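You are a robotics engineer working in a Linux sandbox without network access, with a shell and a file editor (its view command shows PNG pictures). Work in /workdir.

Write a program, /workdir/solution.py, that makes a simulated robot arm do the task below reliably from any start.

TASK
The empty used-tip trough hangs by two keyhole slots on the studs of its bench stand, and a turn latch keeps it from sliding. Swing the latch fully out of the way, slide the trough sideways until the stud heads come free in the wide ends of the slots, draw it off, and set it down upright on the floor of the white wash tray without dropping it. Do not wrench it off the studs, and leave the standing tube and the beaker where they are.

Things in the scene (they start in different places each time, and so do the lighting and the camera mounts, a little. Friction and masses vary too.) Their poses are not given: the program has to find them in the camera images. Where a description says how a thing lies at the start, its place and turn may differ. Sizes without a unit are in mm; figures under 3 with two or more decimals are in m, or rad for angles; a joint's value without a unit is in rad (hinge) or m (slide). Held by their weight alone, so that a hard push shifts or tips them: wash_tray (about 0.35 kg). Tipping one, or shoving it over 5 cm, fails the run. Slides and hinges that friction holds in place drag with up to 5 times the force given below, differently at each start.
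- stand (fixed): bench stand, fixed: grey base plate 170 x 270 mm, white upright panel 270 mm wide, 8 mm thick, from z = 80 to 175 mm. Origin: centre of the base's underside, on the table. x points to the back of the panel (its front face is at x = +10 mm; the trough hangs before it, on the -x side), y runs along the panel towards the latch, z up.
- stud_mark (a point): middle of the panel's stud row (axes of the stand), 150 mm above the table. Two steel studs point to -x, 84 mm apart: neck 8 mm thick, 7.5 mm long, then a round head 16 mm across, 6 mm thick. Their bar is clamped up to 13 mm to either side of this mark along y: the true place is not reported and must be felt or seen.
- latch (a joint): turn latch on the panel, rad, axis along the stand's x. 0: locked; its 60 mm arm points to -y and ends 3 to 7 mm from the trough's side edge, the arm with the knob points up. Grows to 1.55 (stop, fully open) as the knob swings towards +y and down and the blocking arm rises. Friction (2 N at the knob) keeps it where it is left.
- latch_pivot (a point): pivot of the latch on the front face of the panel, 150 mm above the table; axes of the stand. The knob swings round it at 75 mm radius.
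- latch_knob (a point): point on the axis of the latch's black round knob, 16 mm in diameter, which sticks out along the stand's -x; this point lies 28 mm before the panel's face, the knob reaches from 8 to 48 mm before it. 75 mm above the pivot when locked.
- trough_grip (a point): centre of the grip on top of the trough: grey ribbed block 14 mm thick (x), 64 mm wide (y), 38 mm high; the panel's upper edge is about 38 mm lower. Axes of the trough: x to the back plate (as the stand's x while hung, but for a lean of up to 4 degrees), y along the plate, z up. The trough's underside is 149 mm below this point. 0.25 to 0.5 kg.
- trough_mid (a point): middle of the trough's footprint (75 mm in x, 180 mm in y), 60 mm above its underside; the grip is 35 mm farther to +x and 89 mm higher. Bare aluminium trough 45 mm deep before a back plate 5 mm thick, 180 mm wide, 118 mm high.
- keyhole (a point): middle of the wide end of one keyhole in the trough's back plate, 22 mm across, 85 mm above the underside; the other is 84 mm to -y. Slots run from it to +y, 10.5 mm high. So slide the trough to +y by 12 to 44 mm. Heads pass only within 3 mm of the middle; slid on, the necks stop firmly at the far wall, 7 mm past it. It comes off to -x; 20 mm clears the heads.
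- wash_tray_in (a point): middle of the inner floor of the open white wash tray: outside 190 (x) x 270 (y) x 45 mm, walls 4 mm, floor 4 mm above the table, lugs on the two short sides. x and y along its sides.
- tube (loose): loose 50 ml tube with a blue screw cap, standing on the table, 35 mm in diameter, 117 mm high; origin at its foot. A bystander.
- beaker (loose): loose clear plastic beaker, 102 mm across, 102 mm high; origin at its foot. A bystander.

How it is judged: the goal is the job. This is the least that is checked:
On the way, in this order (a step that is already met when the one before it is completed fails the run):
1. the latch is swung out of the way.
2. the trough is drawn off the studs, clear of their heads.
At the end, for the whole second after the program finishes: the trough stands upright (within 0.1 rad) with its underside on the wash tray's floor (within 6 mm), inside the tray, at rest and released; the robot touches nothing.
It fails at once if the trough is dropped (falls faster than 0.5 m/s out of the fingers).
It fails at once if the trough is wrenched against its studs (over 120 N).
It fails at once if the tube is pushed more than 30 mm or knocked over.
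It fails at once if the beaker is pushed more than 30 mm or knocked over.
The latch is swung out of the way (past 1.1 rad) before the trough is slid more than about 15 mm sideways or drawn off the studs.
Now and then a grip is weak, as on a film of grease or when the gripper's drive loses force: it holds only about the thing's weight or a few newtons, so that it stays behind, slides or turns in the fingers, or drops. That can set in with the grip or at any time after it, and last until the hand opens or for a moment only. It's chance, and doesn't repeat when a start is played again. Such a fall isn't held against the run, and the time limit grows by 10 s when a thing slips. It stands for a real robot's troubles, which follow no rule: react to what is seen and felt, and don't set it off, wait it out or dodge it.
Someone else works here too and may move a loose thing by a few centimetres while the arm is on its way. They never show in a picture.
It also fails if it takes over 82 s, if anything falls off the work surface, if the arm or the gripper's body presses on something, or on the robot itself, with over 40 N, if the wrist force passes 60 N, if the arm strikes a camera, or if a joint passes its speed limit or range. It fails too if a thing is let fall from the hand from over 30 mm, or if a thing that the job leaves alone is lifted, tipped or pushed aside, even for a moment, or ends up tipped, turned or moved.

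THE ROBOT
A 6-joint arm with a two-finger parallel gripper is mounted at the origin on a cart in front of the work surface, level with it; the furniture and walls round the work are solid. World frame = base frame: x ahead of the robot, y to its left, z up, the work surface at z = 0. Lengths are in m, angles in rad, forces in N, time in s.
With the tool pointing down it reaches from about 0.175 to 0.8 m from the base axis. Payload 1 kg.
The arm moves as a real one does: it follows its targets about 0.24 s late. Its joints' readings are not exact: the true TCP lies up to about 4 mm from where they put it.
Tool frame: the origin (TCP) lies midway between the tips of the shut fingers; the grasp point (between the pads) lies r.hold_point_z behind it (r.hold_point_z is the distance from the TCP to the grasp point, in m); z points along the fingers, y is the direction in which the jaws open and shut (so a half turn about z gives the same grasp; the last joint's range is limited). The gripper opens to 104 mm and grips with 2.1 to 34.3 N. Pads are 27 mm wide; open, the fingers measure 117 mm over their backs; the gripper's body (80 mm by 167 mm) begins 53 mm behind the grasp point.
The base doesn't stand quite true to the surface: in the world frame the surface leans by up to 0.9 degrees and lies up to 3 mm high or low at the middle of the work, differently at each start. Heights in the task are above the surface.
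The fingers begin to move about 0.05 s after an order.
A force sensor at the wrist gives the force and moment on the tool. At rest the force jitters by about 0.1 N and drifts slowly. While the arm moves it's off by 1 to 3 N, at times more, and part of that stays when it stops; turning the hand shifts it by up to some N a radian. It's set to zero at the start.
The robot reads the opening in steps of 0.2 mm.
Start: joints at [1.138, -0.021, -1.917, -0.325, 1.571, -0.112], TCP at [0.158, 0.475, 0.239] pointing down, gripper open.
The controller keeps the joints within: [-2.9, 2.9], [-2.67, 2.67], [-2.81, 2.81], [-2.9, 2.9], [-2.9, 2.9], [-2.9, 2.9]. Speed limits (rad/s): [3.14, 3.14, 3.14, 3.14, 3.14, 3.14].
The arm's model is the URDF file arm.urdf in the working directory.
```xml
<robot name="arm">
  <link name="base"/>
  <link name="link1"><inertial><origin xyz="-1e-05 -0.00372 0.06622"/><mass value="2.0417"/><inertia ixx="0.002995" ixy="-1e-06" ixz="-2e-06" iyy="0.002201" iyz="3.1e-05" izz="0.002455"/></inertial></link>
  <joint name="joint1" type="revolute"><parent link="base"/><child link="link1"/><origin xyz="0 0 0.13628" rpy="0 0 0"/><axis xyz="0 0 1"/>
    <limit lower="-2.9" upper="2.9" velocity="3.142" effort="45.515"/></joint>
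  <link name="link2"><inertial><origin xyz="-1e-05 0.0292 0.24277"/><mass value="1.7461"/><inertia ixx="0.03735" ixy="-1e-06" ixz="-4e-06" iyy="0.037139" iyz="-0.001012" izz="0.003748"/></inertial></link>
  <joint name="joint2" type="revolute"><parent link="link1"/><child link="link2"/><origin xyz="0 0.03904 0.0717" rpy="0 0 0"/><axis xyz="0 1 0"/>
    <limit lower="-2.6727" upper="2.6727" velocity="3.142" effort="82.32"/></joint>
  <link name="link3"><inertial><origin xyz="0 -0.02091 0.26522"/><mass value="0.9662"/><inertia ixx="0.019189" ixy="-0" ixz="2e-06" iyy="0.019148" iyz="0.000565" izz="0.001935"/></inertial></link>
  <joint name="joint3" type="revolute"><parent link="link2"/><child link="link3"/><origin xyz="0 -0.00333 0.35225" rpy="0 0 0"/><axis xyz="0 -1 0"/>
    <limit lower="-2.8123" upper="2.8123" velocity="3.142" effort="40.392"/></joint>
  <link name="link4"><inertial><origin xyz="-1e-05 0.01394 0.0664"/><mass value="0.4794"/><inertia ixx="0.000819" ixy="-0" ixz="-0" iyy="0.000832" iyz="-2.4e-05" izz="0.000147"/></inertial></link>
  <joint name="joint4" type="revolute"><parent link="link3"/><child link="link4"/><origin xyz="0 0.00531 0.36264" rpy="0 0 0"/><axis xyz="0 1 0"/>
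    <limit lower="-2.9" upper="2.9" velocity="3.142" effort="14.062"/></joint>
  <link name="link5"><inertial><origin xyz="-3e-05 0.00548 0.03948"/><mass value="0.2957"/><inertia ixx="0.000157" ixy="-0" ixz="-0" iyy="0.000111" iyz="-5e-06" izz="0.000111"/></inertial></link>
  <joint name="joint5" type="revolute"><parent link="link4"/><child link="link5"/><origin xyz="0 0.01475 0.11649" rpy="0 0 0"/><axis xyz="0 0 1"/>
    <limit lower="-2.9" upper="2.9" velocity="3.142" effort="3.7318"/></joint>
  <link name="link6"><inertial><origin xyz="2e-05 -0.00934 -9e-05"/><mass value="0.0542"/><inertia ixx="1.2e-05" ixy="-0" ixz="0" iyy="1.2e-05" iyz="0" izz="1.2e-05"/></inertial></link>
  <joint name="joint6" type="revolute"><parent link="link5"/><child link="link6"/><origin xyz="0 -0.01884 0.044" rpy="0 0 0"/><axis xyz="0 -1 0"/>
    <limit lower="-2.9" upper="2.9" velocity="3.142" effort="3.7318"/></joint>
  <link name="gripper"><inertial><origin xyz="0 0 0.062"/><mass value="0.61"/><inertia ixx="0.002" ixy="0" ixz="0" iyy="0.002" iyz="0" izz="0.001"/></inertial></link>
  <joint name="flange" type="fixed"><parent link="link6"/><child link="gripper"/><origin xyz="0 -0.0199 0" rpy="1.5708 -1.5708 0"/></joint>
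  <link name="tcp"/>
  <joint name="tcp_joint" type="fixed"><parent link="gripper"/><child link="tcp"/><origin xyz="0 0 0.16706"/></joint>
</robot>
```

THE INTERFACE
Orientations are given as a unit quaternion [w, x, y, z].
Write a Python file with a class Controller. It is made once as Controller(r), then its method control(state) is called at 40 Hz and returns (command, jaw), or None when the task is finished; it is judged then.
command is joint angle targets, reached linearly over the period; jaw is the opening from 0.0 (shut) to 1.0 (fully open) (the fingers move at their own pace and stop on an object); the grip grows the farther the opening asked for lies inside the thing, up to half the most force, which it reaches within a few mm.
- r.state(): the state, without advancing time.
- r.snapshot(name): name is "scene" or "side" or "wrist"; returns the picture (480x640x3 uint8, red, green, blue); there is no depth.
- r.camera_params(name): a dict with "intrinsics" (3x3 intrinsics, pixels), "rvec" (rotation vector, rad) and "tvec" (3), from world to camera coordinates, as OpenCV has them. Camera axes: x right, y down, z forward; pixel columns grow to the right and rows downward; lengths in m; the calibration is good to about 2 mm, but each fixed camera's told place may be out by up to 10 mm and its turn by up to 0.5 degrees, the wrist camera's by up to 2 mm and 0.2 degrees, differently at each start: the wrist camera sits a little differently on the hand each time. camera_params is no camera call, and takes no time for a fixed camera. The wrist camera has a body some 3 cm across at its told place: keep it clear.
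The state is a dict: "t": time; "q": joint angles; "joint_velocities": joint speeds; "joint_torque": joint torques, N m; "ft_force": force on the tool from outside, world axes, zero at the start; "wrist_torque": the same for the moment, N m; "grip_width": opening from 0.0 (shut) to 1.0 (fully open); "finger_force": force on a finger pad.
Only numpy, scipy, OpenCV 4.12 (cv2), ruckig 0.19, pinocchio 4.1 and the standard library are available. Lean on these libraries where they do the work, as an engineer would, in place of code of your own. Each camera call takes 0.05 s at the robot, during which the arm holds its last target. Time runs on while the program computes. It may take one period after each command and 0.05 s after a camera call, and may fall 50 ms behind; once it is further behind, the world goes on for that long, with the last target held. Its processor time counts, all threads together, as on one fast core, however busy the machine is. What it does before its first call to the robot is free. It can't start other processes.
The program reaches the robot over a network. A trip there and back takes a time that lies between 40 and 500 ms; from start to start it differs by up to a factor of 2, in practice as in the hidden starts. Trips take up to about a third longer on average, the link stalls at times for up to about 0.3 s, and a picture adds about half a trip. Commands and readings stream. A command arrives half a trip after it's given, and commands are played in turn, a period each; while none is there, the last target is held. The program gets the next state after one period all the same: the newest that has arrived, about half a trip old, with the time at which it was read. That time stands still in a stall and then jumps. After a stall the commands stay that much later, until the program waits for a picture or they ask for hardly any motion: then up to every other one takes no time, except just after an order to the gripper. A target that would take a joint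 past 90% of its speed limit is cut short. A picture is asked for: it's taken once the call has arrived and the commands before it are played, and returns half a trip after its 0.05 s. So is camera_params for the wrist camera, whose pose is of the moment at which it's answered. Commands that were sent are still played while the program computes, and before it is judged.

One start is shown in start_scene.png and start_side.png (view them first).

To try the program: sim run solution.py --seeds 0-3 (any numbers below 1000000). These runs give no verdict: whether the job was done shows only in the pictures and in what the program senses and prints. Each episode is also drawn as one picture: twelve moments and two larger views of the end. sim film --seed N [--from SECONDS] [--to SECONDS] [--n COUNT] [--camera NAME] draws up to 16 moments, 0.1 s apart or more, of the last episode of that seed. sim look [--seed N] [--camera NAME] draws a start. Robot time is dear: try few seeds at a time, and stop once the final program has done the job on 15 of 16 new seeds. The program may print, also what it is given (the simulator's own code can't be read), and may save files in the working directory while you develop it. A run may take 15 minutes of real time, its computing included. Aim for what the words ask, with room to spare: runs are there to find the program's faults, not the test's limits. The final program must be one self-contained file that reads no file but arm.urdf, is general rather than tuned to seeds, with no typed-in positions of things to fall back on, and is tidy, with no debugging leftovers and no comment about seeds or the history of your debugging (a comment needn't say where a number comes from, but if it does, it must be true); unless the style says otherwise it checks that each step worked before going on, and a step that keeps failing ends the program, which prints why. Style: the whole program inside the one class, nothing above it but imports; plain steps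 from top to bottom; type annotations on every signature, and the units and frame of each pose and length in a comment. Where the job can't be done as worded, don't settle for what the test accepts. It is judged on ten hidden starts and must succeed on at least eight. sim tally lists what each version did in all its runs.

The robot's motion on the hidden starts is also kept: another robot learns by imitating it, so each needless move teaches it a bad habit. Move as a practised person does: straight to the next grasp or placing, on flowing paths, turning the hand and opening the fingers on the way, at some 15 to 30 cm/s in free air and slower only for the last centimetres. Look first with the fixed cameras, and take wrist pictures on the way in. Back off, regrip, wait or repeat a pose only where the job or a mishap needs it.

View /workdir/start_scene.png

View /workdir/start_side.png

```bash
cd /workdir; ls -la; sim --help; cat arm.urdf | head -50; nproc; python3 -c "import sys; print(sys.version)"; pip list 2>/dev/null
```

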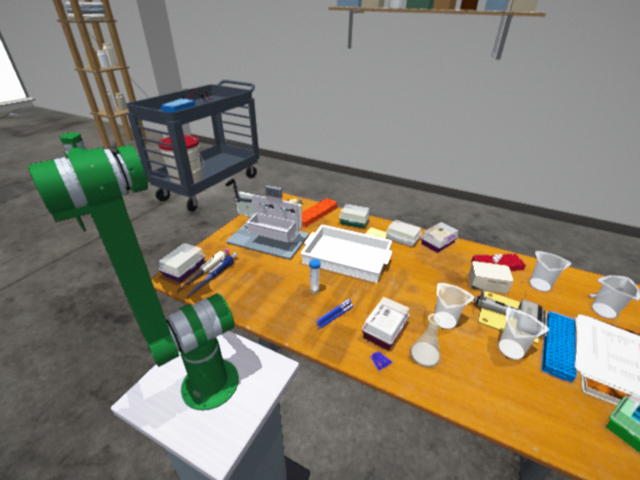

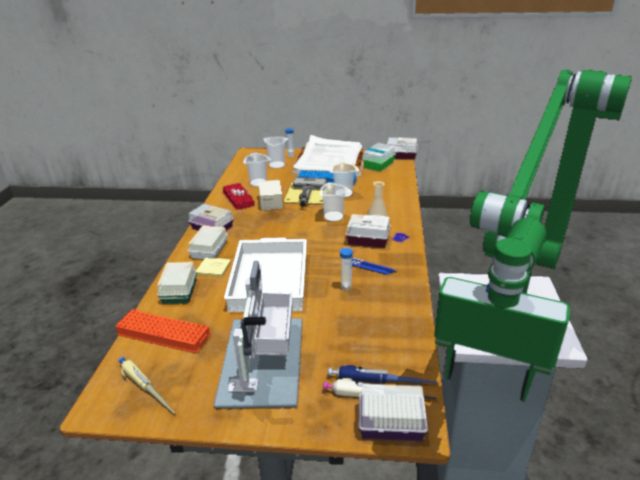

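```text
total 832
drwxr-xr-x  3 agent agent   4096 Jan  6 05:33 .
drwxr-xr-x 23 root  root    4096 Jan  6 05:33 ..
-rw-r--r--  1 agent agent   3043 Jan  1  1970 arm.urdf
drwxr-xr-x  2 agent agent   4096 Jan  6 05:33 pics
-rw-r--r--  1 agent agent 449833 Jan  1  1970 start_scene.png
-rw-r--r--  1 agent agent 381758 Jan  1  1970 start_side.png
usage: sim [-h] {run,look,film,tally} ...

positional arguments:
  {run,look,film,tally}

options:
  -h, --help            show this help message and exit
<robot name="arm">
  <link name="base"/>
  <link name="link1"><inertial><origin xyz="-1e-05 -0.00372 0.06622"/><mass value="2.0417"/><inertia ixx="0.002995" ixy="-1e-06" ixz="-2e-06" iyy="0.002201" iyz="3.1e-05" izz="0.002455"/></inertial></link>
  <joint name="joint1" type="revolute"><parent link="base"/><child link="link1"/><origin xyz="0 0 0.13628" rpy="0 0 0"/><axis xyz="0 0 1"/>
    <limit lower="-2.9" upper="2.9" velocity="3.142" effort="45.515"/></joint>
  <link name="link2"><inertial><origin xyz="-1e-05 0.0292 0.24277"/><mass value="1.7461"/><inertia ixx="0.03735" ixy="-1e-06" ixz="-4e-06" iyy="0.037139" iyz="-0.001012" izz="0.003748"/></inertial></link>
  <joint name="joint2" type="revolute"><parent link="link1"/><child link="link2"/><origin xyz="0 0.03904 0.0717" rpy="0 0 0"/><axis xyz="0 1 0"/>
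    <limit lower="-2.6727" upper="2.6727" velocity="3.142" effort="82.32"/></joint>
  <link name="link3"><inertial><origin xyz="0 -0.02091 0.26522"/><mass value="0.9662"/><inertia ixx="0.019189" ixy="-0" ixz="2e-06" iyy="0.019148" iyz="0.000565" izz="0.001935"/></inertial></link>
  <joint name="joint3" type="revolute"><parent link="link2"/><child link="link3"/><origin xyz="0 -0.00333 0.35225" rpy="0 0 0"/><axis xyz="0 -1 0"/>
    <limit lower="-2.8123" upper="2.8123" velocity="3.142" effort="40.392"/></joint>
  <link name="link4"><inertial><origin xyz="-1e-05 0.01394 0.0664"/><mass value="0.4794"/><inertia ixx="0.000819" ixy="-0" ixz="-0" iyy="0.000832" iyz="-2.4e-05" izz="0.000147"/></inertial></link>
  <joint name="joint4" type="revolute"><parent link="link3"/><child link="link4"/><origin xyz="0 0.00531 0.36264" rpy="0 0 0"/><axis xyz="0 1 0"/>
    <limit lower="-2.9" upper="2.9" velocity="3.142" effort="14.062"/></joint>
  <link name="link5"><inertial><origin xyz="-3e-05 0.00548 0.03948"/><mass value="0.2957"/><inertia ixx="0.000157" ixy="-0" ixz="-0" iyy="0.000111" iyz="-5e-06" izz="0.000111"/></inertial></link>
  <joint name="joint5" type="revolute"><parent link="link4"/><child link="link5"/><origin xyz="0 0.01475 0.11649" rpy="0 0 0"/><axis xyz="0 0 1"/>
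    <limit lower="-2.9" upper="2.9" velocity="3.142" effort="3.7318"/></joint>
  <link name="link6"><inertial><origin xyz="2e-05 -0.00934 -9e-05"/><mass value="0.0542"/><inertia ixx="1.2e-05" ixy="-0" ixz="0" iyy="1.2e-05" iyz="0" izz="1.2e-05"/></inertial></link>
  <joint name="joint6" type="revolute"><parent link="link5"/><child link="link6"/><origin xyz="0 -0.01884 0.044" rpy="0 0 0"/><axis xyz="0 -1 0"/>
    <limit lower="-2.9" upper="2.9" velocity="3.142" effort="3.7318"/></joint>
  <link name="gripper"><inertial><origin xyz="0 0 0.062"/><mass value="0.61"/><inertia ixx="0.002" ixy="0" ixz="0" iyy="0.002" iyz="0" izz="0.001"/></inertial></link>
  <joint name="flange" type="fixed"><parent link="link6"/><child link="gripper"/><origin xyz="0 -0.0199 0" rpy="1.5708 -1.5708 0"/></joint>
  <link name="tcp"/>
  <joint name="tcp_joint" type="fixed"><parent link="gripper"/><child link="tcp"/><origin xyz="0 0 0.16706"/></joint>
</robot>4
3.13.15 (main, Aug  5 2026, 12:25:43) [GCC 15.3.0]
```

```bash
cd /workdir; for c in run look film tally; do sim $c --help; done; ls pics; python3 -c "import cv2,scipy,pinocchio,ruckig;print('ok')"; python3 -c "import matplotlib"; sim look --seed 1; ls pics
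```

```text
usage: sim run [-h] [--seeds SEEDS] [--film] program

positional arguments:
  program

options:
  -h, --help     show this help message and exit
  --seeds SEEDS
  --film
usage: sim look [-h] [--seed SEED] [--camera CAMERA]

options:
  -h, --help       show this help message and exit
  --seed SEED
  --camera CAMERA
usage: sim film [-h] [--seed SEED] [--from START] [--to STOP] [--n N]
                [--camera CAMERA]

options:
  -h, --help       show this help message and exit
  --seed SEED
  --from START
  --to STOP
  --n N
  --camera CAMERA
usage: sim tally [-h] [program]

positional arguments:
  program

options:
  -h, --help  show this help message and exit
ok
picture: /workdir/pics/look_1.png
look_1.png
Traceback (most recent call last):
  File "<string>", line 1, in <module>
    import matplotlib
ModuleNotFoundError: No module named 'matplotlib'
```

View /workdir/pics/look_1.png

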